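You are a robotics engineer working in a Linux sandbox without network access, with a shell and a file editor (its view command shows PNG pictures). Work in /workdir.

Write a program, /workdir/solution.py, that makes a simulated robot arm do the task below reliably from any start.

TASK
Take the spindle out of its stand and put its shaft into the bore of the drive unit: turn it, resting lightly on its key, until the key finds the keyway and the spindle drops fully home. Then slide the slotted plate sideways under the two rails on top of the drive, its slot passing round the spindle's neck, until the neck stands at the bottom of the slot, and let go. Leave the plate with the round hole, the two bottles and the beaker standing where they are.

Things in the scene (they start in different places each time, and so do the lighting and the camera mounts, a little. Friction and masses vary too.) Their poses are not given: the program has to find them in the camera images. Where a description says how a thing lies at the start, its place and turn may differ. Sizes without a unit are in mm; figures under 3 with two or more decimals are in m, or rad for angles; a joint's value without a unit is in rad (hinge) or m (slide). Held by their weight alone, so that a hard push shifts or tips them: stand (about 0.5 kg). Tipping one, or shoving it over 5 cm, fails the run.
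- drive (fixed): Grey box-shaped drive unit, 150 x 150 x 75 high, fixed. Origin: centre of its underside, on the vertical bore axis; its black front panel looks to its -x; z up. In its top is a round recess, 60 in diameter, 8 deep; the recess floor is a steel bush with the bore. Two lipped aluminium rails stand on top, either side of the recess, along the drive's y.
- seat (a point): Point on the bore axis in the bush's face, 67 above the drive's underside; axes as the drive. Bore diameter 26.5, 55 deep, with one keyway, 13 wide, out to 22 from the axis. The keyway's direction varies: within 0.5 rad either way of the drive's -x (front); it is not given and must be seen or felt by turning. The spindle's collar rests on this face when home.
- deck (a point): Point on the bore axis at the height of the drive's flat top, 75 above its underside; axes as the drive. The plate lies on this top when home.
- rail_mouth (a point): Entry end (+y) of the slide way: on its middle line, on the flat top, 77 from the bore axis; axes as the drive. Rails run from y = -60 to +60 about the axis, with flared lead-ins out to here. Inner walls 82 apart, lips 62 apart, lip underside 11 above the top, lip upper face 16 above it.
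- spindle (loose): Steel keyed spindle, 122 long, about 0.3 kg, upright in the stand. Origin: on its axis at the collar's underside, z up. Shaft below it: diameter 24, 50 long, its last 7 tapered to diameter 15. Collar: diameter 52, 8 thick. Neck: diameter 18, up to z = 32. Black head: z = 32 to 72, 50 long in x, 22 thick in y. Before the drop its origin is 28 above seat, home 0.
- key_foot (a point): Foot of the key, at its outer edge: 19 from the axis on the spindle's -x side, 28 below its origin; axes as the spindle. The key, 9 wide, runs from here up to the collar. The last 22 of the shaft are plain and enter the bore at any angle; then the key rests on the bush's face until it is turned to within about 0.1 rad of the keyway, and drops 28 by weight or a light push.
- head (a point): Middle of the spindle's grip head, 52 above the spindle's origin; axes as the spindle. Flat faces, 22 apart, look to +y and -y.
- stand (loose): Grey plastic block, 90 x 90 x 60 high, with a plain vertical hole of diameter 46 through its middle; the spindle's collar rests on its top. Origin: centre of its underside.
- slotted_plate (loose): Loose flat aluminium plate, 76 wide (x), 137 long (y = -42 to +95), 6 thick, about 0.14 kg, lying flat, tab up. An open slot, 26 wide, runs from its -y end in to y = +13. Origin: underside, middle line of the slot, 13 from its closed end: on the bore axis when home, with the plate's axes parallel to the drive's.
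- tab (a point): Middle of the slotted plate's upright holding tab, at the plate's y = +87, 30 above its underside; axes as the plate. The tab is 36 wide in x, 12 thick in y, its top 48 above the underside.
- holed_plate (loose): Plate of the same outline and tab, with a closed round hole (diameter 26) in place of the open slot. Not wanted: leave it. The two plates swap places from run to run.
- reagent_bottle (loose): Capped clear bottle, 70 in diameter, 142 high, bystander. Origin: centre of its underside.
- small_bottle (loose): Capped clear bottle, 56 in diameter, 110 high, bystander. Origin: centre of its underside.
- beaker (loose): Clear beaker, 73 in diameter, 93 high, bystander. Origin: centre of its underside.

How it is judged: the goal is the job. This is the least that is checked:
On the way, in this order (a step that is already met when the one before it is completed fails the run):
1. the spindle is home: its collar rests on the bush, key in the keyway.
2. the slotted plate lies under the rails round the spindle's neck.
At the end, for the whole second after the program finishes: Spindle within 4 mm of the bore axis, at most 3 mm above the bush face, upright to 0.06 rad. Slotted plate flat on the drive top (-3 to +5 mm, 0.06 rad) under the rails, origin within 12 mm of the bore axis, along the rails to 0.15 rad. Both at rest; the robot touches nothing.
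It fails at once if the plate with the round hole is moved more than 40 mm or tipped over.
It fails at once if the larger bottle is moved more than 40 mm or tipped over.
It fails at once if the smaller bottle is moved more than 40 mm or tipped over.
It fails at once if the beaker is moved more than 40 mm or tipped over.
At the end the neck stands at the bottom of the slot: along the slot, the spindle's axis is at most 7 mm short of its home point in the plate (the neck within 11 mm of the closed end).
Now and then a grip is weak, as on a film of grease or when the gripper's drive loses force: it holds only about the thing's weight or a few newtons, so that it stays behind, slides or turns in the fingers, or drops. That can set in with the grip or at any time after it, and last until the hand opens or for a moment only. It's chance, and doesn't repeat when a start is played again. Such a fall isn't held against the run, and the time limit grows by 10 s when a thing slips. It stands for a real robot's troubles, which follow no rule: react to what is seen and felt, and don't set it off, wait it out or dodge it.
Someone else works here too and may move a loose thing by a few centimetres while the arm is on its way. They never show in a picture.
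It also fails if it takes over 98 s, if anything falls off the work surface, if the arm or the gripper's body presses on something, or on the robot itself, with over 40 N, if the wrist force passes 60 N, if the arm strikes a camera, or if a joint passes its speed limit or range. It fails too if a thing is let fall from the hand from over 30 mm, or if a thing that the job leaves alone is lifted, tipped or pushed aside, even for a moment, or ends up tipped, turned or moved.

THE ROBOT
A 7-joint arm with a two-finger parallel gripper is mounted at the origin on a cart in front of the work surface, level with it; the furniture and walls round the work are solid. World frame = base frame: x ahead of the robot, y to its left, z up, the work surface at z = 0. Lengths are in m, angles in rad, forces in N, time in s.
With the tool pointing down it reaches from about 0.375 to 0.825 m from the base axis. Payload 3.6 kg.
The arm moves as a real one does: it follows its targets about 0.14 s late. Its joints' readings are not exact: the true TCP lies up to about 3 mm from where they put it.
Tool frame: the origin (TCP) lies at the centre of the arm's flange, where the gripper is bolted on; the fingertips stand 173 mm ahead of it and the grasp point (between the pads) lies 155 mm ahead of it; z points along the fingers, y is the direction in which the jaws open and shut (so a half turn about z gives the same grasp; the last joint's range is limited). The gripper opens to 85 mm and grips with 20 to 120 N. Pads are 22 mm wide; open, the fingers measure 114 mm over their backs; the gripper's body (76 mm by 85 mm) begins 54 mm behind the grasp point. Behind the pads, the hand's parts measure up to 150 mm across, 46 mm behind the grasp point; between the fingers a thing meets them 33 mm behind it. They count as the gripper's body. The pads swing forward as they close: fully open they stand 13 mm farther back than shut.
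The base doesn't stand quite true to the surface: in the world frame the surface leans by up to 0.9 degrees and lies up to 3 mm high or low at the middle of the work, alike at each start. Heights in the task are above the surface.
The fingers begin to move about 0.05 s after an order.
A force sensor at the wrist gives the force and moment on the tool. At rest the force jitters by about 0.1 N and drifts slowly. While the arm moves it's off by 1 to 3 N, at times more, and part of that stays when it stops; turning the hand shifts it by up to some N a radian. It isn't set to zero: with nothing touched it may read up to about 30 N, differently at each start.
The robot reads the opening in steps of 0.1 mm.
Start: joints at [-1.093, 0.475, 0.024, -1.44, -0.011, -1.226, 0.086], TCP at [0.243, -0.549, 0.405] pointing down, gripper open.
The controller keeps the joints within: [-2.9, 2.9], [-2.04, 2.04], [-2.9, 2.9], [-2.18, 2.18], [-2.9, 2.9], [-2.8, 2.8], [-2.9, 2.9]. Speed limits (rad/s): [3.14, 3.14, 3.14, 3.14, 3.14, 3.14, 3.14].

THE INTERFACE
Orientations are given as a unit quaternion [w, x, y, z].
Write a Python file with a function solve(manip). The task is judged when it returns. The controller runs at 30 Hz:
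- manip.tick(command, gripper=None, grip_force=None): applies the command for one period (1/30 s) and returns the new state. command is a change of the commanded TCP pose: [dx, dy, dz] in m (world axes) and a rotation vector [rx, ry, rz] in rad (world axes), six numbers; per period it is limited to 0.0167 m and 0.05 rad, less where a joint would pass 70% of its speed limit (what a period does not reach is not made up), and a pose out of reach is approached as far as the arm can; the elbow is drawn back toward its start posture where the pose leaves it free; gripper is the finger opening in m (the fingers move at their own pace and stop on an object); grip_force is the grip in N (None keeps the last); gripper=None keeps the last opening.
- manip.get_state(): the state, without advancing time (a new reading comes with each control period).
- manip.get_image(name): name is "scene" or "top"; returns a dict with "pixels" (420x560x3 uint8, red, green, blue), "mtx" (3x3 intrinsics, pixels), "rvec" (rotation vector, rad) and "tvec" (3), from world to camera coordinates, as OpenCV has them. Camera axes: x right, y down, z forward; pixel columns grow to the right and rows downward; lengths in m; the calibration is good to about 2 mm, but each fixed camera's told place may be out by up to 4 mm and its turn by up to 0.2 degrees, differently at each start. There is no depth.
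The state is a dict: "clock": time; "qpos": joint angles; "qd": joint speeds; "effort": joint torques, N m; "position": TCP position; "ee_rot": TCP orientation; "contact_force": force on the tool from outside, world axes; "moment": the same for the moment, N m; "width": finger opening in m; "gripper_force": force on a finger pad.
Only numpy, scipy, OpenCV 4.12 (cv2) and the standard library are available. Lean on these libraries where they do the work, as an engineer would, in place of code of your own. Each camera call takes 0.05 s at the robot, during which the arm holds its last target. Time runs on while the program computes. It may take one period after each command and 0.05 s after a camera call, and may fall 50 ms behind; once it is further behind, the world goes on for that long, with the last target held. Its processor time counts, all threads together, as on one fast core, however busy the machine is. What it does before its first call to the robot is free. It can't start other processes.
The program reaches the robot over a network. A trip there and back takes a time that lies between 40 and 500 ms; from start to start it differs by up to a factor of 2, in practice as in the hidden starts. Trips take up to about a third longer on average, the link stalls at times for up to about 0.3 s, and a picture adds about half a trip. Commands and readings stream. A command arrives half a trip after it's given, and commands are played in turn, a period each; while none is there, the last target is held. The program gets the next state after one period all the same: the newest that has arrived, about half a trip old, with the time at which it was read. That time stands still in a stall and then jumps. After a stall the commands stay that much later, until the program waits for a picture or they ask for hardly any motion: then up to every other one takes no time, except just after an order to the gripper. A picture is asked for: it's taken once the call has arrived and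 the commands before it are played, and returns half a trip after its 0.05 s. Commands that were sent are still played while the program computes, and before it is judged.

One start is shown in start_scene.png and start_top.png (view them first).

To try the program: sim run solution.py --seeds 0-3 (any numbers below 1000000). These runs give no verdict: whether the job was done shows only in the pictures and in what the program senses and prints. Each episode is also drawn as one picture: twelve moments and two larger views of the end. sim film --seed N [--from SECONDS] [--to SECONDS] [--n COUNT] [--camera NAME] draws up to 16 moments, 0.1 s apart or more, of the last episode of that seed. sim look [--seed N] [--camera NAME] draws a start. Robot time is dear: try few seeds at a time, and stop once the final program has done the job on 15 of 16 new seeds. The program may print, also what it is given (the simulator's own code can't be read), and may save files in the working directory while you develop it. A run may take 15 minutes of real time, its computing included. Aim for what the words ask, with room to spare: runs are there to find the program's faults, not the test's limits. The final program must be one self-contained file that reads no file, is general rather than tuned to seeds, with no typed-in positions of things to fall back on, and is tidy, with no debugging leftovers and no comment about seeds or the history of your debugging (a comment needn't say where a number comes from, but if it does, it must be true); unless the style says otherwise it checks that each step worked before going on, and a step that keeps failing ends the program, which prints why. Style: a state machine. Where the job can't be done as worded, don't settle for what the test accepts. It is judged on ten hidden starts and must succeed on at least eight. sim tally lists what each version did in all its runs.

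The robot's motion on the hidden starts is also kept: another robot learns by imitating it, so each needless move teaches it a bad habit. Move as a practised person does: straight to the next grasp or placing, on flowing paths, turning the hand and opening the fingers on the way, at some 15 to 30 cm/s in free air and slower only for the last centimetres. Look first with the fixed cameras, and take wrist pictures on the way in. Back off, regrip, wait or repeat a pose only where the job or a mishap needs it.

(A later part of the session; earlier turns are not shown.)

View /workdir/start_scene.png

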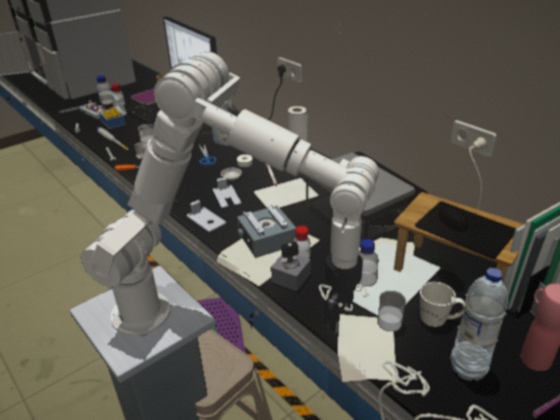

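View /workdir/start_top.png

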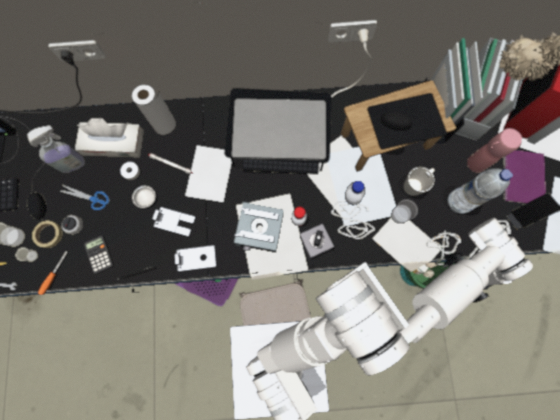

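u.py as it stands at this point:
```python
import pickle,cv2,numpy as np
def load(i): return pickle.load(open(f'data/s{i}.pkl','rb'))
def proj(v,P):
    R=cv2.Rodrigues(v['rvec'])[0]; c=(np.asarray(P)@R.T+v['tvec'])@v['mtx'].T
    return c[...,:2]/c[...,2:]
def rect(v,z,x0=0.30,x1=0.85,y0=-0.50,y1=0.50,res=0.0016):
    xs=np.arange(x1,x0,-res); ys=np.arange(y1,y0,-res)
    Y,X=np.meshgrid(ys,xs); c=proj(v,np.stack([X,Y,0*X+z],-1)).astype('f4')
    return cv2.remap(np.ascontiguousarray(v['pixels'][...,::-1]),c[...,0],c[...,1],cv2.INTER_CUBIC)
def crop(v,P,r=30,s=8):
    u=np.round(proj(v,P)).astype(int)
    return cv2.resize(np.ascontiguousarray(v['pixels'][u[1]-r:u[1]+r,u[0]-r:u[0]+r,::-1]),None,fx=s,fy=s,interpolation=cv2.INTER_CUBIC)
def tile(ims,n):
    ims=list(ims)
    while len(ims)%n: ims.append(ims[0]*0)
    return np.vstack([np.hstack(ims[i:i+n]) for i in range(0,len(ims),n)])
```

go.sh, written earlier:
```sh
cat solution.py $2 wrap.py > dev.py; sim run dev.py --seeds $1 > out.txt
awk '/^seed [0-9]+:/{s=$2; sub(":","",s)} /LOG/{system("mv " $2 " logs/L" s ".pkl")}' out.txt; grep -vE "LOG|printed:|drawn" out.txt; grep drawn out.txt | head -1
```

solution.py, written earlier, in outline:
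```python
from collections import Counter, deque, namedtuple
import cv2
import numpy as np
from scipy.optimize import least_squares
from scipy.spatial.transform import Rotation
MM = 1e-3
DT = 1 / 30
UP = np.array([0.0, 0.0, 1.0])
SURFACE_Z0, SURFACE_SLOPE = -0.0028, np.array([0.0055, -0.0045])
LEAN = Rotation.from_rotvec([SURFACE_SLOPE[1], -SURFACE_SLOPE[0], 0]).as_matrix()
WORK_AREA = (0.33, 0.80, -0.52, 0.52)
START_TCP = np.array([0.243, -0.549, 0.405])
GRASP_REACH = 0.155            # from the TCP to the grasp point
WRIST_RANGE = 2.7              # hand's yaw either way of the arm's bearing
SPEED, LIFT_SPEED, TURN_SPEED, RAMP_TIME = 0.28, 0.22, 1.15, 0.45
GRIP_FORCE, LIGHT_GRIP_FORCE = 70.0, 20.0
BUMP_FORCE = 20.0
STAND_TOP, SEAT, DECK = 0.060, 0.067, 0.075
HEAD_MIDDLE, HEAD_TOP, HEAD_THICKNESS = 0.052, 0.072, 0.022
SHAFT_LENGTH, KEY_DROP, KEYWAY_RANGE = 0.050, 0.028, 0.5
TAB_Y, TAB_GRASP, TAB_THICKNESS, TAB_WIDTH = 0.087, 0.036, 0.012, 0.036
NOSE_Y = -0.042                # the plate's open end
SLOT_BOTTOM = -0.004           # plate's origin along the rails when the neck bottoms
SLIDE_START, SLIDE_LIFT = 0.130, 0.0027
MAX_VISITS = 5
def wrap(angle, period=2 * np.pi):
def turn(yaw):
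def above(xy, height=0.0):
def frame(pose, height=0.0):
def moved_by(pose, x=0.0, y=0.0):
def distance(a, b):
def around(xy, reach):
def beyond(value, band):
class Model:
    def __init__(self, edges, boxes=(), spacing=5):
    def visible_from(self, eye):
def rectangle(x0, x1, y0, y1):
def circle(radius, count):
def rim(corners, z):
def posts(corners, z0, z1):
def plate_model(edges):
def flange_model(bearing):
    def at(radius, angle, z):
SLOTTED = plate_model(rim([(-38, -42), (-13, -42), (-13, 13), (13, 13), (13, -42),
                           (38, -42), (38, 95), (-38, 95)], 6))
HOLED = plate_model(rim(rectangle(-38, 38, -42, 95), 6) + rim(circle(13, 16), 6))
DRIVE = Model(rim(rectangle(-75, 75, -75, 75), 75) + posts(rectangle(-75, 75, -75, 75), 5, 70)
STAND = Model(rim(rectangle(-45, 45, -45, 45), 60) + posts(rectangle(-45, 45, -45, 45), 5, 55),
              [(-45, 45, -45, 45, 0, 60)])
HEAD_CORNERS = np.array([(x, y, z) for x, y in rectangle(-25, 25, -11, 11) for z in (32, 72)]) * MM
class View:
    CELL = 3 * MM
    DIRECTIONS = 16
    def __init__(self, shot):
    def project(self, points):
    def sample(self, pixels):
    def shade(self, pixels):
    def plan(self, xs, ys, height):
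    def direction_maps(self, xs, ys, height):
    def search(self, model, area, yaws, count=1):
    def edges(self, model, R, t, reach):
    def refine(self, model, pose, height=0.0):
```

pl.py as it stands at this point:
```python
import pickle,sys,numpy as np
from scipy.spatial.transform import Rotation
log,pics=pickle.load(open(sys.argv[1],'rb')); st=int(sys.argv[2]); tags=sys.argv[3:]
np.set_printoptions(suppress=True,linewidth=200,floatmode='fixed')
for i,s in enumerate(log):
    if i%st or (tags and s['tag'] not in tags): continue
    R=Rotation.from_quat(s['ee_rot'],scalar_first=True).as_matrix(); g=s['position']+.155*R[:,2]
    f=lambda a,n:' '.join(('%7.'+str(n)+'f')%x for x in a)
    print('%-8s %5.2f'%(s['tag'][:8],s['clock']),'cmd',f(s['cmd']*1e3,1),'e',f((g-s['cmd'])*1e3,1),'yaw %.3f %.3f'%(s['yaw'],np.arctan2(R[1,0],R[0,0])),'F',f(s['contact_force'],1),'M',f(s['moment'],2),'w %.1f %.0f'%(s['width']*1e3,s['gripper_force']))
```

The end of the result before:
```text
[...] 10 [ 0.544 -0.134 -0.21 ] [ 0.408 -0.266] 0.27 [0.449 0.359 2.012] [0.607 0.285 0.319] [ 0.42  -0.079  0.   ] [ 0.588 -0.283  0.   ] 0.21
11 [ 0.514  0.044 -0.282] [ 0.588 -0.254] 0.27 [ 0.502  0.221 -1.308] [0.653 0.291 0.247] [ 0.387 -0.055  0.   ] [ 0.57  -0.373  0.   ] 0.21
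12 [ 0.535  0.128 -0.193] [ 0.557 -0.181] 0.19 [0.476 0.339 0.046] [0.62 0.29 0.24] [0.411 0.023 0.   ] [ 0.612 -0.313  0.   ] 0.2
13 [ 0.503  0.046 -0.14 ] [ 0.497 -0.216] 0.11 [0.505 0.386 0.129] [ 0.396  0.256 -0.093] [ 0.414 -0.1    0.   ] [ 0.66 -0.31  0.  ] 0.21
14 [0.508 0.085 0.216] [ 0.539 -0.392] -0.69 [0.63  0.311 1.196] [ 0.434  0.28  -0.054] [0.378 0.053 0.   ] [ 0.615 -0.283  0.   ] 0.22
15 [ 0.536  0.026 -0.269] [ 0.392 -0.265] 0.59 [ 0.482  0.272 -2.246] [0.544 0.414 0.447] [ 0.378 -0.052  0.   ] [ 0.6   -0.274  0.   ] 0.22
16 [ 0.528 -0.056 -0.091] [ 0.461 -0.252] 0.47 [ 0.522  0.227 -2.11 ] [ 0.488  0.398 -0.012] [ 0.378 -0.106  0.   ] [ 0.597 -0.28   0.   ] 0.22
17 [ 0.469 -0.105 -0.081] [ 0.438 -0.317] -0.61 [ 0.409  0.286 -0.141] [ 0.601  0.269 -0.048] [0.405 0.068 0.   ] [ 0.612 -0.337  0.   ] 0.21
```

```bash
cd /workdir; bash go.sh 0-3
```

```text
seed 0: ran (32.56 s, 0.27 s of it while the program computed)
  peaks (forces smoothed over 0.04 s; joint_speed as a share of its limit): {'wrist_N': 27.61, 'joint_speed': 0.21}
    7.7 s: the shaft stands beside the bore; going to carry_spindle
    17.5 s: the hand met something on its way; going to approach_plate
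    dot (-0.32325220108032227, array([0.46493403, 0.04783105])) [ 0.46793403  0.05183105 -0.28710558]
    plate 0.6064516129032258 [-0.0006  0.0007 -0.0165]
    slide -0.0055625508624708025 4.915639081432285
    Done: the spindle is home and the plate is locked round its neck.
    approach_spindle@0.8(5N) grasp_spindle@2.8(5N) carry_spindle@4.3(8N) enter_bore@6.6(15N) carry_spindle@7.7(15N) enter_bore@8.6(11N) find_keyway@11.7(32N) seat_spindle@14.8(25N) approach_plate@16.9(21N) grasp_plate@19.9(13N) carry_plate@21.3(8N) slide_plate@22.5(7N) let_go@28.8(6N)
seed 1: ran (24.38 s, 0.24 s of it while the program computed)
  peaks (forces smoothed over 0.04 s; joint_speed as a share of its limit): {'wrist_N': 21.27, 'joint_speed': 0.4}
    13.7 s: the hand met something on its way; going to approach_plate
    dot (0.8581833839416504, array([0.4386302 , 0.08750735])) [0.4376302  0.08850735 0.26768094]
    plate 0.7324193548387097 [-0.0008 -0.0011 -0.0033]
    slide 0.11625595149550233 5.446260574876196
    22.4 s: the plate is blocked on its way in; going to set_plate_down
    Stopped: the plate is blocked
    approach_spindle@0.8(5N) grasp_spindle@2.7(4N) carry_spindle@4.2(5N) enter_bore@6.6(13N) find_keyway@9.6(21N) seat_spindle@10.6(25N) approach_plate@12.7(21N) grasp_plate@16.8(2N) carry_plate@18.2(6N) slide_plate@21.1(9N)
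seed 2: ran (23.6 s, 0.27 s of it while the program computed)
  peaks (forces smoothed over 0.04 s; joint_speed as a share of its limit): {'wrist_N': 2.43, 'joint_speed': 0.22}
    2.8 s: the stand has been moved; going to grasp_spindle
    6.0 s: no firm grip on the spindle's head; going to approach_spindle
    9.8 s: no firm grip on the spindle's head; going to approach_spindle
    13.8 s: no firm grip on the spindle's head; going to approach_spindle
    17.7 s: no firm grip on the spindle's head; going to approach_spindle
    21.6 s: no firm grip on the spindle's head; going to approach_spindle
    Stopped: approach_spindle keeps failing: no firm grip on the spindle's head
    approach_spindle@0.9(5N) grasp_spindle@2.8(2N) approach_spindle@6.0(2N) grasp_spindle@7.0(3N) approach_spindle@9.9(2N) grasp_spindle@11.0(2N) approach_spindle@13.8(2N) grasp_spindle@14.9(2N) approach_spindle@17.7(1N) grasp_spindle@18.8(2N)
seed 3: ran (37.29 s, 0.25 s of it while the program computed)
  peaks (forces smoothed over 0.04 s; joint_speed as a share of its limit): {'wrist_N': 39.21, 'joint_speed': 0.27}; upsets: ['slotted_plate was moved 25 mm at 21.4 s']
    8.3 s: the shaft stands beside the bore; going to carry_spindle
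    9.2 s: the hand met something on its way; going to carry_spindle
    19.7 s: the hand met something on its way; going to approach_plate
    dot (0.26273345947265625, array([ 0.48118276, -0.05651531])) [ 0.47918276 -0.04651531  0.0547861 ]
    plate 0.5922580645161291 [-0.0125  0.021   0.0144]
    22.8 s: the plate has been moved; going to approach_plate
    dot (0.2705354690551758, array([ 0.48118276, -0.05651531])) [ 0.47918276 -0.04651531  0.0547861 ]
    plate 0.6425806451612903 [ 0.      0.     -0.0018]
    slide -0.008239435791730212 4.791804057175667
    Done: the spindle is home and the plate is locked round its neck.
    approach_spindle@0.9(2N) grasp_spindle@3.4(3N) carry_spindle@5.0(6N) enter_bore@7.2(13N) carry_spindle@8.3(23N) enter_bore@10.1(14N) find_keyway@13.3(24N) seat_spindle@16.6(32N) approach_plate@18.9(26N) grasp_plate@23.5(3N) carry_plate@25.0(7N) slide_plate@27.1(6N) let_go@33.5(5N)
4 run
seed 0 drawn, picture: /workdir/pics/film_25_0.png
```

```bash
cd /workdir; sed -i "s/f(s\['contact_force'\],1),'M',f(s\['moment'\],2)/f(s['contact_force']-s['zero'][:3],1),'M',f(s['moment']-s['zero'][3:],2)/; s/%7\./%6./" pl.py; python3 pl.py logs/L0.pkl 4 enter_bore find_keyway seat_spindle approach_plate carry_spindle| sed -n '14,108p'
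```

```bash
cd /workdir; python3 pl.py logs/L1.pkl 4 grasp_plate carry_plate slide_plate; cat > t8.py <<'E'
from u import *; import solution as S, sys
ims=[]
for k in sys.argv[1:]:
    log,pics=pickle.load(open(f'logs/L{k}.pkl','rb'))
    for n,im,s,tag,j in pics[1:5]+pics[-1:]:
        ims.append(crop(im,(s['position']-[0,0,.2]) if tag!='survey' else [.5,0,.05],60,3)); cv2.putText(ims[-1],k+tag,(5,20),0,.7,(0,255,255))
cv2.imwrite('a.png',tile([(255*(i/255)**.7).astype('u1') for i in ims],5))
E
python3 t8.py 0 1 2 3
```

View /workdir/a.png

```text
carry_sp  6.07 cmd  468.4    9.9  223.7 e    5.0  -83.7   -0.1 yaw -0.745 -0.775 F   -0.8    0.1   -5.2 M  -0.10   0.13   0.00 w 21.2 68
carry_sp  6.21 cmd  466.9   37.6  215.2 e    4.5  -72.3    8.5 yaw -0.739 -0.767 F   -1.7   -1.3   -5.4 M  -0.11   0.13   0.00 w 21.2 68
carry_sp  6.33 cmd  466.4   46.7  192.4 e    3.5  -49.5   30.9 yaw -0.737 -0.760 F   -1.8   -1.4   -4.1 M  -0.09   0.14   0.01 w 21.2 68
carry_sp  6.48 cmd  466.4   47.0  175.9 e    2.5  -11.2   40.8 yaw -0.737 -0.743 F   -2.0    1.1   -4.4 M   0.13   0.19   0.02 w 21.2 69
enter_bo  6.60 cmd  466.4   47.0  173.1 e    1.9    0.6   26.9 yaw -0.737 -0.739 F   -1.3    0.1   -6.1 M   0.03   0.15   0.00 w 21.2 69
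enter_bo  6.73 cmd  466.4   47.0  172.8 e    1.1    3.1    9.7 yaw -0.737 -0.740 F    0.3   -0.6   -0.5 M  -0.07  -0.01  -0.00 w 21.2 69
enter_bo  6.88 cmd  466.4   47.0  171.6 e    0.7    1.5    3.6 yaw -0.737 -0.742 F    0.4   -0.3    0.1 M  -0.09  -0.01  -0.00 w 21.2 69
enter_bo  7.02 cmd  466.4   47.0  170.4 e    0.8   -0.9    3.1 yaw -0.737 -0.744 F    0.2   -0.5    0.1 M  -0.09  -0.01  -0.00 w 21.2 69
enter_bo  7.15 cmd  466.4   47.0  169.2 e    0.5   -3.0    2.7 yaw -0.737 -0.748 F    0.4   -1.2    0.3 M  -0.19  -0.03   0.01 w 21.2 69
enter_bo  7.29 cmd  466.4   47.0  168.0 e   -0.0   -0.9    2.3 yaw -0.737 -0.744 F    0.3   -0.2   -0.2 M  -0.08  -0.02   0.01 w 21.2 69
enter_bo  7.42 cmd  466.4   47.0  166.8 e   -0.1   -0.2    2.3 yaw -0.737 -0.743 F    0.1   -0.5   -0.1 M  -0.10  -0.02  -0.00 w 21.2 69
enter_bo  7.55 cmd  466.4   47.0  165.6 e   -0.1   -0.0    2.5 yaw -0.737 -0.742 F    0.5   -0.4    6.3 M  -0.11  -0.01  -0.00 w 21.2 69
carry_sp  7.68 cmd  466.4   47.0  165.4 e   -0.2    0.0    2.4 yaw -0.737 -0.741 F   -0.2    0.3    8.0 M   0.03   0.02  -0.00 w 21.2 71
carry_sp  7.82 cmd  466.4   47.0  169.1 e   -0.1    0.2   -1.7 yaw -0.737 -0.740 F   -0.5    1.2   15.1 M   0.10   0.15  -0.00 w 21.2 72
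carry_sp  7.95 cmd  466.4   47.0  187.6 e    0.0    2.4  -22.3 yaw -0.737 -0.736 F    1.2    0.7   -7.7 M   0.27  -0.35   0.01 w 21.2 69
carry_sp  8.08 cmd  466.4   47.0  202.5 e   -1.8    3.7  -35.7 yaw -0.737 -0.733 F    1.6    2.4   -9.9 M   0.50  -0.43   0.01 w 21.2 69
carry_sp  8.20 cmd  467.7   51.5  204.0 e   -4.8   -4.0  -24.5 yaw -0.737 -0.738 F   -1.0   -0.0   -8.9 M   0.02   0.00   0.00 w 21.2 69
carry_sp  8.35 cmd  468.1   52.8  195.9 e   -3.3   -8.7    0.7 yaw -0.737 -0.747 F   -0.6   -2.0   -7.6 M  -0.07  -0.04  -0.01 w 21.2 69
carry_sp  8.48 cmd  468.1   52.8  177.6 e   -1.6   -2.9   23.5 yaw -0.737 -0.742 F   -0.2    0.2   -8.6 M   0.12   0.01  -0.00 w 21.2 69
enter_bo  8.62 cmd  468.1   52.8  173.1 e    1.2    4.2   24.7 yaw -0.737 -0.733 F   -0.5    1.1   -7.7 M   0.29   0.04   0.00 w 21.2 69
enter_bo  8.74 cmd  468.1   52.8  172.8 e    1.1    2.3   10.1 yaw -0.737 -0.738 F    0.2    0.1   -1.2 M  -0.06   0.05  -0.00 w 21.2 69
enter_bo  8.88 cmd  468.1   52.8  171.6 e   -0.2   -1.7    3.2 yaw -0.737 -0.746 F   -0.7    0.1   -1.4 M  -0.06   0.05   0.00 w 21.2 69
enter_bo  9.02 cmd  468.1   52.8  170.4 e    0.1   -1.3    2.7 yaw -0.737 -0.745 F   -0.4    0.1   -0.3 M  -0.06   0.02   0.00 w 21.2 69
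enter_bo  9.14 cmd  468.1   52.8  169.2 e    0.0   -0.5    2.6 yaw -0.737 -0.743 F   -0.3    0.1   -0.3 M  -0.07   0.03  -0.00 w 21.2 69
enter_bo  9.28 cmd  468.1   52.8  168.0 e   -0.1   -0.1    2.4 yaw -0.737 -0.742 F   -0.3   -0.1   -0.4 M  -0.06   0.02  -0.01 w 21.2 69
enter_bo  9.41 cmd  468.1   52.8  166.8 e   -0.1    0.3    2.4 yaw -0.737 -0.742 F   -0.5    0.0   -0.3 M  -0.07   0.02  -0.00 w 21.2 69
enter_bo  9.55 cmd  468.1   52.8  165.9 e   -0.1    0.4    1.9 yaw -0.737 -0.741 F   -0.2   -0.1   -0.7 M  -0.07   0.03   0.00 w 21.2 69
enter_bo  9.68 cmd  468.1   52.8  165.0 e   -0.1    0.4    1.7 yaw -0.737 -0.741 F   -0.2   -0.3   -0.5 M  -0.08   0.03  -0.00 w 21.2 69
enter_bo  9.82 cmd  468.1   52.8  163.6 e   -0.1    0.4    2.2 yaw -0.737 -0.741 F   -0.3   -0.2   -0.7 M  -0.08   0.03  -0.01 w 21.2 69
enter_bo  9.94 cmd  468.1   52.8  161.8 e   -0.1    0.4    3.3 yaw -0.737 -0.741 F   -0.3   -0.1   -0.6 M  -0.08   0.02  -0.00 w 21.2 69
enter_bo 10.08 cmd  468.1   52.8  159.5 e   -0.1    0.4    4.3 yaw -0.737 -0.741 F   -0.3    0.2   -0.5 M  -0.07   0.03   0.00 w 21.2 69
enter_bo 10.21 cmd  468.1   52.8  157.1 e   -0.1    0.4    5.2 yaw -0.737 -0.741 F   -0.5    0.1   -0.6 M  -0.08   0.02  -0.00 w 21.2 69
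enter_bo 10.34 cmd  468.1   52.8  154.7 e   -0.1    0.4    5.4 yaw -0.737 -0.741 F   -0.3   -0.2   -0.7 M  -0.07   0.02  -0.00 w 21.2 69
enter_bo 10.48 cmd  468.1   52.8  152.3 e   -0.1    0.4    5.3 yaw -0.737 -0.741 F   -0.0    0.0   -0.5 M  -0.07   0.02  -0.01 w 21.2 69
enter_bo 10.59 cmd  468.1   52.8  150.0 e   -0.1    0.4    5.7 yaw -0.737 -0.741 F   -0.1    0.1   -0.3 M  -0.06   0.02  -0.01 w 21.2 69
enter_bo 10.75 cmd  468.1   52.8  148.7 e   -0.1    0.4    4.1 yaw -0.737 -0.741 F   -0.6   -0.2   -0.3 M  -0.07   0.02   0.00 w 21.2 69
enter_bo 10.87 cmd  468.1   52.8  148.0 e   -0.1    0.4    2.8 yaw -0.737 -0.741 F   -0.5   -0.2   -0.5 M  -0.07   0.03  -0.01 w 21.2 69
enter_bo 11.02 cmd  468.1   52.8  147.4 e   -0.1    0.4    1.4 yaw -0.737 -0.741 F   -0.2   -0.1   -0.7 M  -0.07   0.02  -0.00 w 21.2 69
enter_bo 11.14 cmd  468.1   52.8  146.9 e   -0.1    0.4    1.1 yaw -0.737 -0.741 F   -0.8   -0.2   -0.6 M  -0.07   0.03  -0.01 w 21.2 69
enter_bo 11.28 cmd  468.1   52.8  146.4 e   -0.1    0.4    1.0 yaw -0.737 -0.741 F   -0.5   -0.2   -0.8 M  -0.07   0.03   0.00 w 21.2 69
enter_bo 11.42 cmd  468.1   52.8  145.8 e   -0.1    0.4    0.9 yaw -0.737 -0.741 F   -0.6   -0.4   -0.8 M  -0.07   0.03  -0.00 w 21.2 69
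enter_bo 11.53 cmd  468.1   52.8  145.3 e   -0.1    0.3    1.1 yaw -0.737 -0.741 F   -0.9   -0.1    3.1 M  -0.02   0.13  -0.00 w 21.2 69
enter_bo 11.69 cmd  468.1   52.8  145.0 e    0.0    0.3    1.3 yaw -0.737 -0.741 F   -2.3    0.0   11.2 M   0.05   0.53   0.01 w 21.2 71
find_key 11.82 cmd  468.1   52.8  145.1 e    0.1    0.2    1.2 yaw -0.695 -0.741 F   -2.8    0.2   16.8 M   0.13   0.81   0.02 w 21.2 71
find_key 11.95 cmd  468.0   52.8  145.2 e    0.3    0.2    1.0 yaw -0.639 -0.741 F   -2.9    0.1   18.9 M   0.17   0.91   0.02 w 21.2 72
find_key 12.09 cmd  467.9   52.8  145.4 e    0.7    0.5    0.8 yaw -0.583 -0.712 F   -2.4   -0.2   21.9 M   0.04   0.83   0.01 w 21.2 72
find_key 12.21 cmd  467.7   52.8  145.7 e    1.5    0.9    0.4 yaw -0.527 -0.668 F   -3.3   -0.0   30.6 M   0.30   0.95  -0.01 w 21.2 73
find_key 12.35 cmd  467.6   52.8  146.0 e    2.1    1.0    0.1 yaw -0.471 -0.613 F   -1.9    0.4   29.1 M   0.14   0.66  -0.09 w 21.2 73
find_key 12.47 cmd  467.5   52.8  146.4 e    2.3    0.7   -0.3 yaw -0.415 -0.560 F   -1.8    0.4   27.2 M   0.14   0.39  -0.11 w 21.2 73
find_key 12.62 cmd  467.5   52.8  146.7 e    2.2    0.6   -0.6 yaw -0.359 -0.501 F   -0.8   -0.1   23.6 M   0.04   0.14  -0.09 w 21.2 72
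find_key 12.75 cmd  467.5   52.8  147.0 e    2.1    0.6   -0.8 yaw -0.303 -0.445 F   -1.5   -0.8   21.2 M  -0.04   0.10  -0.09 w 21.2 72
find_key 12.88 cmd  467.5   52.8  147.2 e    2.0    0.6   -1.1 yaw -0.247 -0.389 F   -1.4   -0.8   18.8 M  -0.13   0.09  -0.09 w 21.2 72
find_key 13.00 cmd  467.5   52.8  147.4 e    1.9    0.6   -1.3 yaw -0.191 -0.340 F   -1.1   -1.6   16.9 M  -0.18   0.06  -0.09 w 21.2 72
find_key 13.16 cmd  467.5   52.8  147.5 e    1.8    0.6   -1.4 yaw -0.135 -0.274 F   -1.3   -1.7   15.0 M  -0.27   0.04  -0.09 w 21.2 71
find_key 13.29 cmd  467.5   52.8  147.7 e    1.7    0.6   -1.6 yaw -0.079 -0.218 F   -1.8   -2.1   12.7 M  -0.38   0.04  -0.09 w 21.2 71
find_key 13.42 cmd  467.5   52.8  147.8 e    1.5    0.5   -1.9 yaw -0.023 -0.165 F   -1.9   -2.0   11.0 M  -0.45  -0.02  -0.10 w 21.2 71
find_key 13.54 cmd  467.5   52.8  147.8 e    0.8    0.5   -2.8 yaw 0.033 -0.111 F   -2.5   -3.3   -1.5 M  -0.83  -0.21  -0.07 w 21.2 69
find_key 13.68 cmd  467.5   52.7  147.7 e    1.0    0.5   -3.2 yaw 0.047 -0.054 F   -1.7   -3.9   -0.5 M  -0.83  -0.18  -0.08 w 21.2 69
find_key 13.82 cmd  467.5   52.6  147.2 e    1.0    0.5   -2.7 yaw 0.047 0.001 F   -2.3   -4.6   -0.6 M  -0.84  -0.21  -0.08 w 21.2 69
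find_key 13.95 cmd  467.5   52.4  146.5 e    0.6    0.5   -1.6 yaw 0.047 0.032 F   -2.1   -4.2   -0.8 M  -0.83  -0.42  -0.07 w 21.2 69
find_key 14.07 cmd  467.5   52.3  145.9 e    0.3    0.4   -0.4 yaw 0.047 0.041 F   -1.1   -3.2   -0.5 M  -0.61  -0.49  -0.07 w 21.2 69
find_key 14.22 cmd  467.6   52.3  145.2 e   -0.3    0.1    0.4 yaw 0.047 0.042 F   -0.8   -3.9   -0.6 M  -0.71  -0.61  -0.08 w 21.2 69
find_key 14.35 cmd  467.7   52.2  144.5 e   -0.8   -0.2    1.3 yaw 0.047 0.042 F    0.2   -4.0   -0.9 M  -0.74  -0.87  -0.08 w 21.2 69
find_key 14.49 cmd  467.8   52.1  143.9 e   -1.0   -0.1    2.2 yaw 0.047 0.043 F   -0.0   -4.0   -1.2 M  -0.78  -0.80  -0.07 w 21.2 69
find_key 14.62 cmd  467.9   52.0  143.2 e   -0.9    0.1    2.5 yaw 0.047 0.043 F   -1.1   -4.4    0.1 M  -0.82  -0.53  -0.07 w 21.2 69
find_key 14.75 cmd  467.9   51.9  142.5 e   -0.7    0.3    1.9 yaw 0.047 0.043 F   -1.4   -4.4   -0.1 M  -0.81  -0.49  -0.07 w 21.2 69
seat_spi 14.88 cmd  468.0   51.8  140.5 e   -0.5    0.5    2.9 yaw 0.047 0.043 F   -1.2   -4.3   -0.3 M  -0.79  -0.47  -0.07 w 21.2 69
seat_spi 15.01 cmd  468.0   51.7  137.2 e   -0.4    0.7    5.4 yaw 0.047 0.042 F   -1.5   -4.2   -0.1 M  -0.79  -0.47  -0.07 w 21.2 69
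seat_spi 15.13 cmd  468.0   51.6  133.9 e   -0.2    0.9    7.5 yaw 0.047 0.042 F   -2.0   -3.8    0.0 M  -0.72  -0.37  -0.07 w 21.2 69
seat_spi 15.28 cmd  468.0   51.5  130.5 e    0.7    1.3    8.1 yaw 0.047 0.042 F   -2.7   -3.0   -0.3 M  -0.52  -0.04  -0.08 w 21.2 69
seat_spi 15.41 cmd  468.0   51.5  127.2 e    0.6    1.3    8.4 yaw 0.047 0.043 F   -2.9   -2.8   -0.1 M  -0.36  -0.02  -0.07 w 21.2 69
seat_spi 15.54 cmd  468.0   51.5  123.9 e    0.3    1.1    8.1 yaw 0.047 0.043 F   -3.2   -2.4   -0.6 M  -0.27  -0.02  -0.07 w 21.2 69
seat_spi 15.67 cmd  468.0   51.5  121.5 e    0.0    0.8    7.1 yaw 0.047 0.043 F   -2.5   -2.0   -0.9 M  -0.23  -0.00  -0.07 w 21.2 69
seat_spi 15.80 cmd  468.0   51.5  120.4 e   -0.0    0.6    4.8 yaw 0.047 0.043 F   -3.0   -1.7   -0.7 M  -0.23   0.00  -0.07 w 21.2 69
seat_spi 15.95 cmd  468.0   51.5  119.7 e   -0.1    0.5    2.4 yaw 0.047 0.043 F   -3.0   -1.6   -0.7 M  -0.22   0.00  -0.07 w 21.2 69
seat_spi 16.07 cmd  468.0   51.5  119.0 e   -0.1    0.4    1.6 yaw 0.047 0.043 F   -2.9   -2.1   -0.8 M  -0.22  -0.00  -0.07 w 21.2 69
seat_spi 16.22 cmd  468.0   51.5  118.4 e   -0.1    0.4    1.3 yaw 0.047 0.043 F   -3.1   -2.0   -0.5 M  -0.22   0.00  -0.07 w 21.2 69
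seat_spi 16.35 cmd  468.0   51.5  117.7 e   -0.1    0.4    1.3 yaw 0.047 0.043 F   -3.2   -1.9   -0.4 M  -0.22   0.01  -0.07 w 21.2 69
seat_spi 16.48 cmd  468.0   51.5  117.0 e   -0.1    0.4    1.4 yaw 0.047 0.043 F   -3.2   -1.8    3.2 M  -0.16   0.03  -0.07 w 21.2 70
seat_spi 16.60 cmd  468.0   51.5  116.9 e   -0.1    0.4    1.5 yaw 0.047 0.043 F   -3.8   -1.3   12.9 M  -0.06   0.12  -0.10 w 21.2 71
seat_spi 16.76 cmd  468.0   51.5  116.9 e   -0.1    0.4    1.5 yaw 0.047 0.043 F   -5.3   -1.2   21.2 M  -0.05   0.43  -0.14 w 21.2 72
seat_spi 16.88 cmd  468.0   51.5  116.9 e   -0.1    0.4    1.5 yaw 0.047 0.043 F   -4.9   -1.3   24.2 M  -0.03   0.45  -0.15 w 21.2 72
approach 17.00 cmd  468.1   51.6  116.2 e   -0.2    0.3    0.6 yaw 0.047 0.043 F    2.2   -0.8  -19.5 M  -0.19  -0.44   0.08 w 37.0 0
approach 17.14 cmd  468.3   51.9  112.2 e   -0.8   -0.2    4.2 yaw 0.047 0.043 F    2.4   -0.3  -19.3 M  -0.19  -0.47   0.07 w 42.0 0
approach 17.28 cmd  468.3   51.9  112.2 e   -1.1   -0.2    3.7 yaw 0.047 0.043 F    2.1   -0.5  -19.3 M  -0.19  -0.45   0.08 w 37.9 0
approach 17.43 cmd  468.3   51.9  112.2 e    0.0    0.3    1.1 yaw 0.047 0.043 F    2.1   -0.7  -19.9 M  -0.18  -0.46   0.07 w 37.9 0
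approach 17.56 cmd  468.3   51.9  112.2 e    0.4    0.4    0.1 yaw 0.047 0.043 F   -0.2   -0.2   -0.1 M  -0.01   0.01   0.00 w 37.9 0
approach 17.68 cmd  468.3   51.9  114.3 e    0.3    0.4   -2.3 yaw 0.047 0.043 F   -0.2   -0.1   -0.1 M  -0.01   0.01   0.00 w 37.9 0
approach 17.81 cmd  468.3   51.9  128.4 e    0.1    0.4  -16.5 yaw 0.047 0.043 F   -0.2    0.1   -0.0 M   0.00   0.01   0.00 w 37.9 0
approach 17.95 cmd  468.3   51.9  152.3 e   -0.2    0.3  -40.2 yaw 0.047 0.043 F   -0.0    0.5    0.3 M   0.00  -0.01   0.00 w 37.9 0
approach 18.08 cmd  468.3   51.9  166.4 e   -3.4   -0.3  -46.4 yaw 0.047 0.042 F   -0.2    0.6   -1.0 M   0.02   0.02  -0.01 w 37.9 0
approach 18.22 cmd  468.2   54.7  168.5 e   -1.5   -2.2  -27.7 yaw 0.046 0.042 F   -0.6   -0.7    0.3 M   0.02   0.00  -0.00 w 37.9 0
approach 18.34 cmd  467.5   73.0  168.5 e   -0.2  -20.4  -10.9 yaw 0.040 0.042 F   -0.1   -0.0    1.3 M  -0.00   0.00   0.00 w 37.9 0
approach 18.48 cmd  466.3  106.9  168.5 e    1.2  -52.8   -3.0 yaw 0.028 0.040 F    0.1   -0.7    0.2 M  -0.03  -0.00  -0.00 w 37.9 0
approach 18.61 cmd  464.9  143.5  168.5 e    2.3  -79.1   -1.2 yaw 0.015 0.033 F   -0.3   -0.2   -0.1 M  -0.07  -0.00   0.00 w 37.9 0
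```

```text
grasp_pl 16.89 cmd  605.3  333.3   99.8 e   -0.9    1.3    1.4 yaw -1.953 -1.956 F   -0.3   -0.2   -0.4 M  -0.01  -0.01   0.02 w 37.9 0
grasp_pl 17.03 cmd  605.3  333.3   95.3 e    0.1   -0.2    5.2 yaw -1.953 -1.959 F   -0.4   -0.9   -0.3 M  -0.04  -0.01   0.02 w 37.9 0
grasp_pl 17.18 cmd  605.3  333.3   81.3 e    1.0    0.9   18.1 yaw -1.953 -1.958 F   -0.5   -0.0   -0.4 M  -0.02  -0.00   0.03 w 37.9 0
grasp_pl 17.30 cmd  605.3  333.3   62.9 e    1.8    1.4   32.3 yaw -1.953 -1.957 F   -0.4   -0.4    0.1 M  -0.01  -0.02   0.03 w 37.9 0
grasp_pl 17.43 cmd  605.3  333.3   45.7 e    0.9    0.9   35.1 yaw -1.953 -1.957 F   -0.9   -0.4   -0.3 M  -0.02  -0.01   0.02 w 37.9 0
grasp_pl 17.56 cmd  605.3  333.3   36.5 e    0.3    0.6   27.2 yaw -1.953 -1.957 F   -0.4    0.3   -0.9 M  -0.02  -0.00   0.03 w 37.9 0
grasp_pl 17.69 cmd  605.3  333.3   35.0 e   -0.1    0.4   11.8 yaw -1.953 -1.957 F   -0.3    0.5   -0.9 M  -0.01  -0.01   0.03 w 37.9 0
grasp_pl 17.82 cmd  605.3  333.3   35.0 e   -0.2    0.3    2.5 yaw -1.953 -1.957 F   -0.4   -0.1   -0.8 M  -0.02  -0.01   0.02 w 37.9 0
grasp_pl 17.98 cmd  605.3  333.3   35.0 e   -0.1    0.3   -0.4 yaw -1.953 -1.957 F   -0.6   -0.3   -0.3 M  -0.01  -0.01   0.03 w 37.9 0
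grasp_pl 18.10 cmd  605.3  333.3   35.0 e   -0.5    0.0   -2.1 yaw -1.953 -1.957 F   -0.2   -0.3   -0.4 M  -0.01  -0.01   0.03 w 23.5 0
carry_pl 18.23 cmd  605.3  333.3   35.0 e   -0.4   -0.0   -2.8 yaw -1.953 -1.955 F    0.4    0.3   -0.6 M   0.11  -0.05  -0.00 w 11.1 72
carry_pl 18.36 cmd  605.3  333.3   37.3 e   -0.9   -0.1   -5.0 yaw -1.953 -1.956 F   -0.2   -0.1   -2.5 M   0.04   0.05  -0.00 w 11.1 72
carry_pl 18.50 cmd  605.3  333.3   51.9 e   -0.6    0.1  -18.6 yaw -1.953 -1.957 F   -0.4   -0.1   -2.3 M   0.05   0.04   0.00 w 11.1 72
carry_pl 18.61 cmd  605.1  333.3   78.9 e    0.1    0.5  -43.0 yaw -1.951 -1.957 F    0.4    0.6   -3.1 M   0.06  -0.00  -0.01 w 11.1 72
carry_pl 18.76 cmd  601.3  332.7  107.8 e    1.7   -0.4  -58.5 yaw -1.913 -1.957 F   -0.4   -0.2   -3.0 M   0.03   0.05   0.01 w 11.1 72
carry_pl 18.90 cmd  589.6  330.8  129.8 e   13.9    1.8  -53.3 yaw -1.798 -1.953 F   -0.1   -0.8   -1.8 M   0.04   0.04   0.00 w 11.1 72
carry_pl 19.03 cmd  574.3  328.4  137.0 e   26.0    4.2  -31.9 yaw -1.646 -1.911 F   -0.8   -0.2   -2.3 M   0.02   0.05  -0.01 w 11.1 72
carry_pl 19.17 cmd  558.7  326.0  137.3 e   32.6    6.1   -9.0 yaw -1.493 -1.804 F   -0.2   -1.4   -1.5 M   0.05   0.03  -0.02 w 11.1 72
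carry_pl 19.30 cmd  543.2  323.5  137.3 e   33.3    6.0   -0.2 yaw -1.340 -1.665 F    0.8   -0.5   -2.8 M   0.07   0.05  -0.04 w 11.1 72
carry_pl 19.43 cmd  527.7  321.1  137.3 e   33.7    5.9    1.3 yaw -1.187 -1.516 F    1.4    0.0   -2.4 M   0.09   0.07  -0.06 w 11.1 72
carry_pl 19.57 cmd  512.2  318.6  137.3 e   33.7    6.0    1.5 yaw -1.034 -1.364 F    1.7    0.0   -2.9 M   0.10   0.07  -0.08 w 11.1 72
carry_pl 19.68 cmd  496.6  316.2  137.3 e   36.7    6.4    1.6 yaw -0.881 -1.240 F    0.6   -0.5   -1.9 M   0.10   0.08  -0.11 w 11.1 72
carry_pl 19.83 cmd  481.1  313.7  137.3 e   33.8    6.0    1.6 yaw -0.728 -1.058 F    3.3    0.5   -2.4 M   0.11   0.10  -0.12 w 11.1 72
carry_pl 19.96 cmd  465.6  311.3  137.3 e   34.8    6.2    1.6 yaw -0.575 -0.914 F    2.6    1.4   -2.2 M   0.11   0.11  -0.15 w 11.1 72
carry_pl 20.10 cmd  450.1  308.8  137.3 e   33.8    6.0    1.7 yaw -0.421 -0.752 F    2.4    2.1   -3.3 M   0.12   0.13  -0.16 w 11.1 72
carry_pl 20.21 cmd  434.6  306.4  137.3 e   36.8    6.5    1.7 yaw -0.268 -0.627 F    2.8    2.8   -2.1 M   0.13   0.15  -0.19 w 11.1 72
carry_pl 20.37 cmd  419.0  303.9  137.3 e   33.9    6.1    1.7 yaw -0.115 -0.445 F    3.4    1.7   -2.0 M   0.12   0.16  -0.20 w 11.1 72
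carry_pl 20.49 cmd  403.5  301.5  137.3 e   34.9    6.3    1.8 yaw 0.038 -0.302 F    3.6    2.8   -3.1 M   0.12   0.18  -0.22 w 11.1 72
carry_pl 20.63 cmd  389.2  299.2  137.3 e   32.7    6.0    1.8 yaw 0.179 -0.139 F    2.9    2.5   -2.6 M   0.11   0.19  -0.23 w 11.1 72
carry_pl 20.76 cmd  381.4  298.0  137.2 e   25.9    4.9    1.9 yaw 0.256 0.004 F    3.0    3.2   -2.9 M   0.11   0.22  -0.24 w 11.1 72
carry_pl 20.90 cmd  380.2  297.8  128.0 e   12.7    2.1   11.1 yaw 0.268 0.149 F    2.2    2.2   -3.0 M   0.09   0.24  -0.23 w 11.1 72
carry_pl 21.03 cmd  380.2  297.8  111.3 e    4.1   -0.3   27.5 yaw 0.268 0.231 F    2.5    3.7   -2.1 M   0.03   0.26  -0.23 w 11.1 72
slide_pl 21.17 cmd  380.2  297.8  109.0 e    2.0    1.0   22.6 yaw 0.268 0.258 F    3.0    4.2   -2.3 M   0.08   0.21  -0.24 w 11.1 72
slide_pl 21.29 cmd  380.6  296.5  109.0 e   -0.1    3.0    8.0 yaw 0.268 0.264 F    0.4    0.5   -1.2 M   0.03   0.01  -0.00 w 11.1 72
slide_pl 21.43 cmd  381.3  293.9  109.0 e    0.0    4.1    1.5 yaw 0.268 0.262 F    0.2    0.3   -0.1 M   0.03  -0.01  -0.00 w 11.1 72
slide_pl 21.56 cmd  382.0  291.4  109.0 e   -1.2    5.2    0.0 yaw 0.268 0.263 F    0.2    0.3   -0.3 M   0.04  -0.02   0.01 w 11.1 72
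slide_pl 21.69 cmd  382.7  288.8  109.0 e   -1.9    5.4   -0.5 yaw 0.268 0.263 F    0.1    0.4    0.1 M   0.01  -0.00  -0.01 w 11.1 72
slide_pl 21.83 cmd  383.4  286.2  109.0 e   -2.1    5.1   -0.7 yaw 0.268 0.263 F    0.2    0.2    0.2 M   0.01  -0.01   0.01 w 11.1 72
slide_pl 21.97 cmd  384.1  283.6  109.0 e   -2.3    5.1   -0.8 yaw 0.268 0.263 F   -0.1    0.0   -0.6 M   0.01  -0.00   0.00 w 11.1 72
slide_pl 22.09 cmd  384.8  281.1  109.1 e   -2.4    5.3   -0.8 yaw 0.268 0.263 F    0.2    0.2   -0.3 M   0.01   0.00  -0.00 w 11.1 72
slide_pl 22.23 cmd  385.5  278.5  109.1 e   -2.3    6.6   -0.5 yaw 0.268 0.262 F   -0.4    2.3   -0.3 M   0.50   0.20  -0.16 w 11.1 72
slide_pl 22.36 cmd  386.2  275.9  109.1 e   -4.1    9.3   -0.4 yaw 0.268 0.270 F   -0.9    3.7    0.2 M   0.73   0.16  -0.13 w 11.1 72
```

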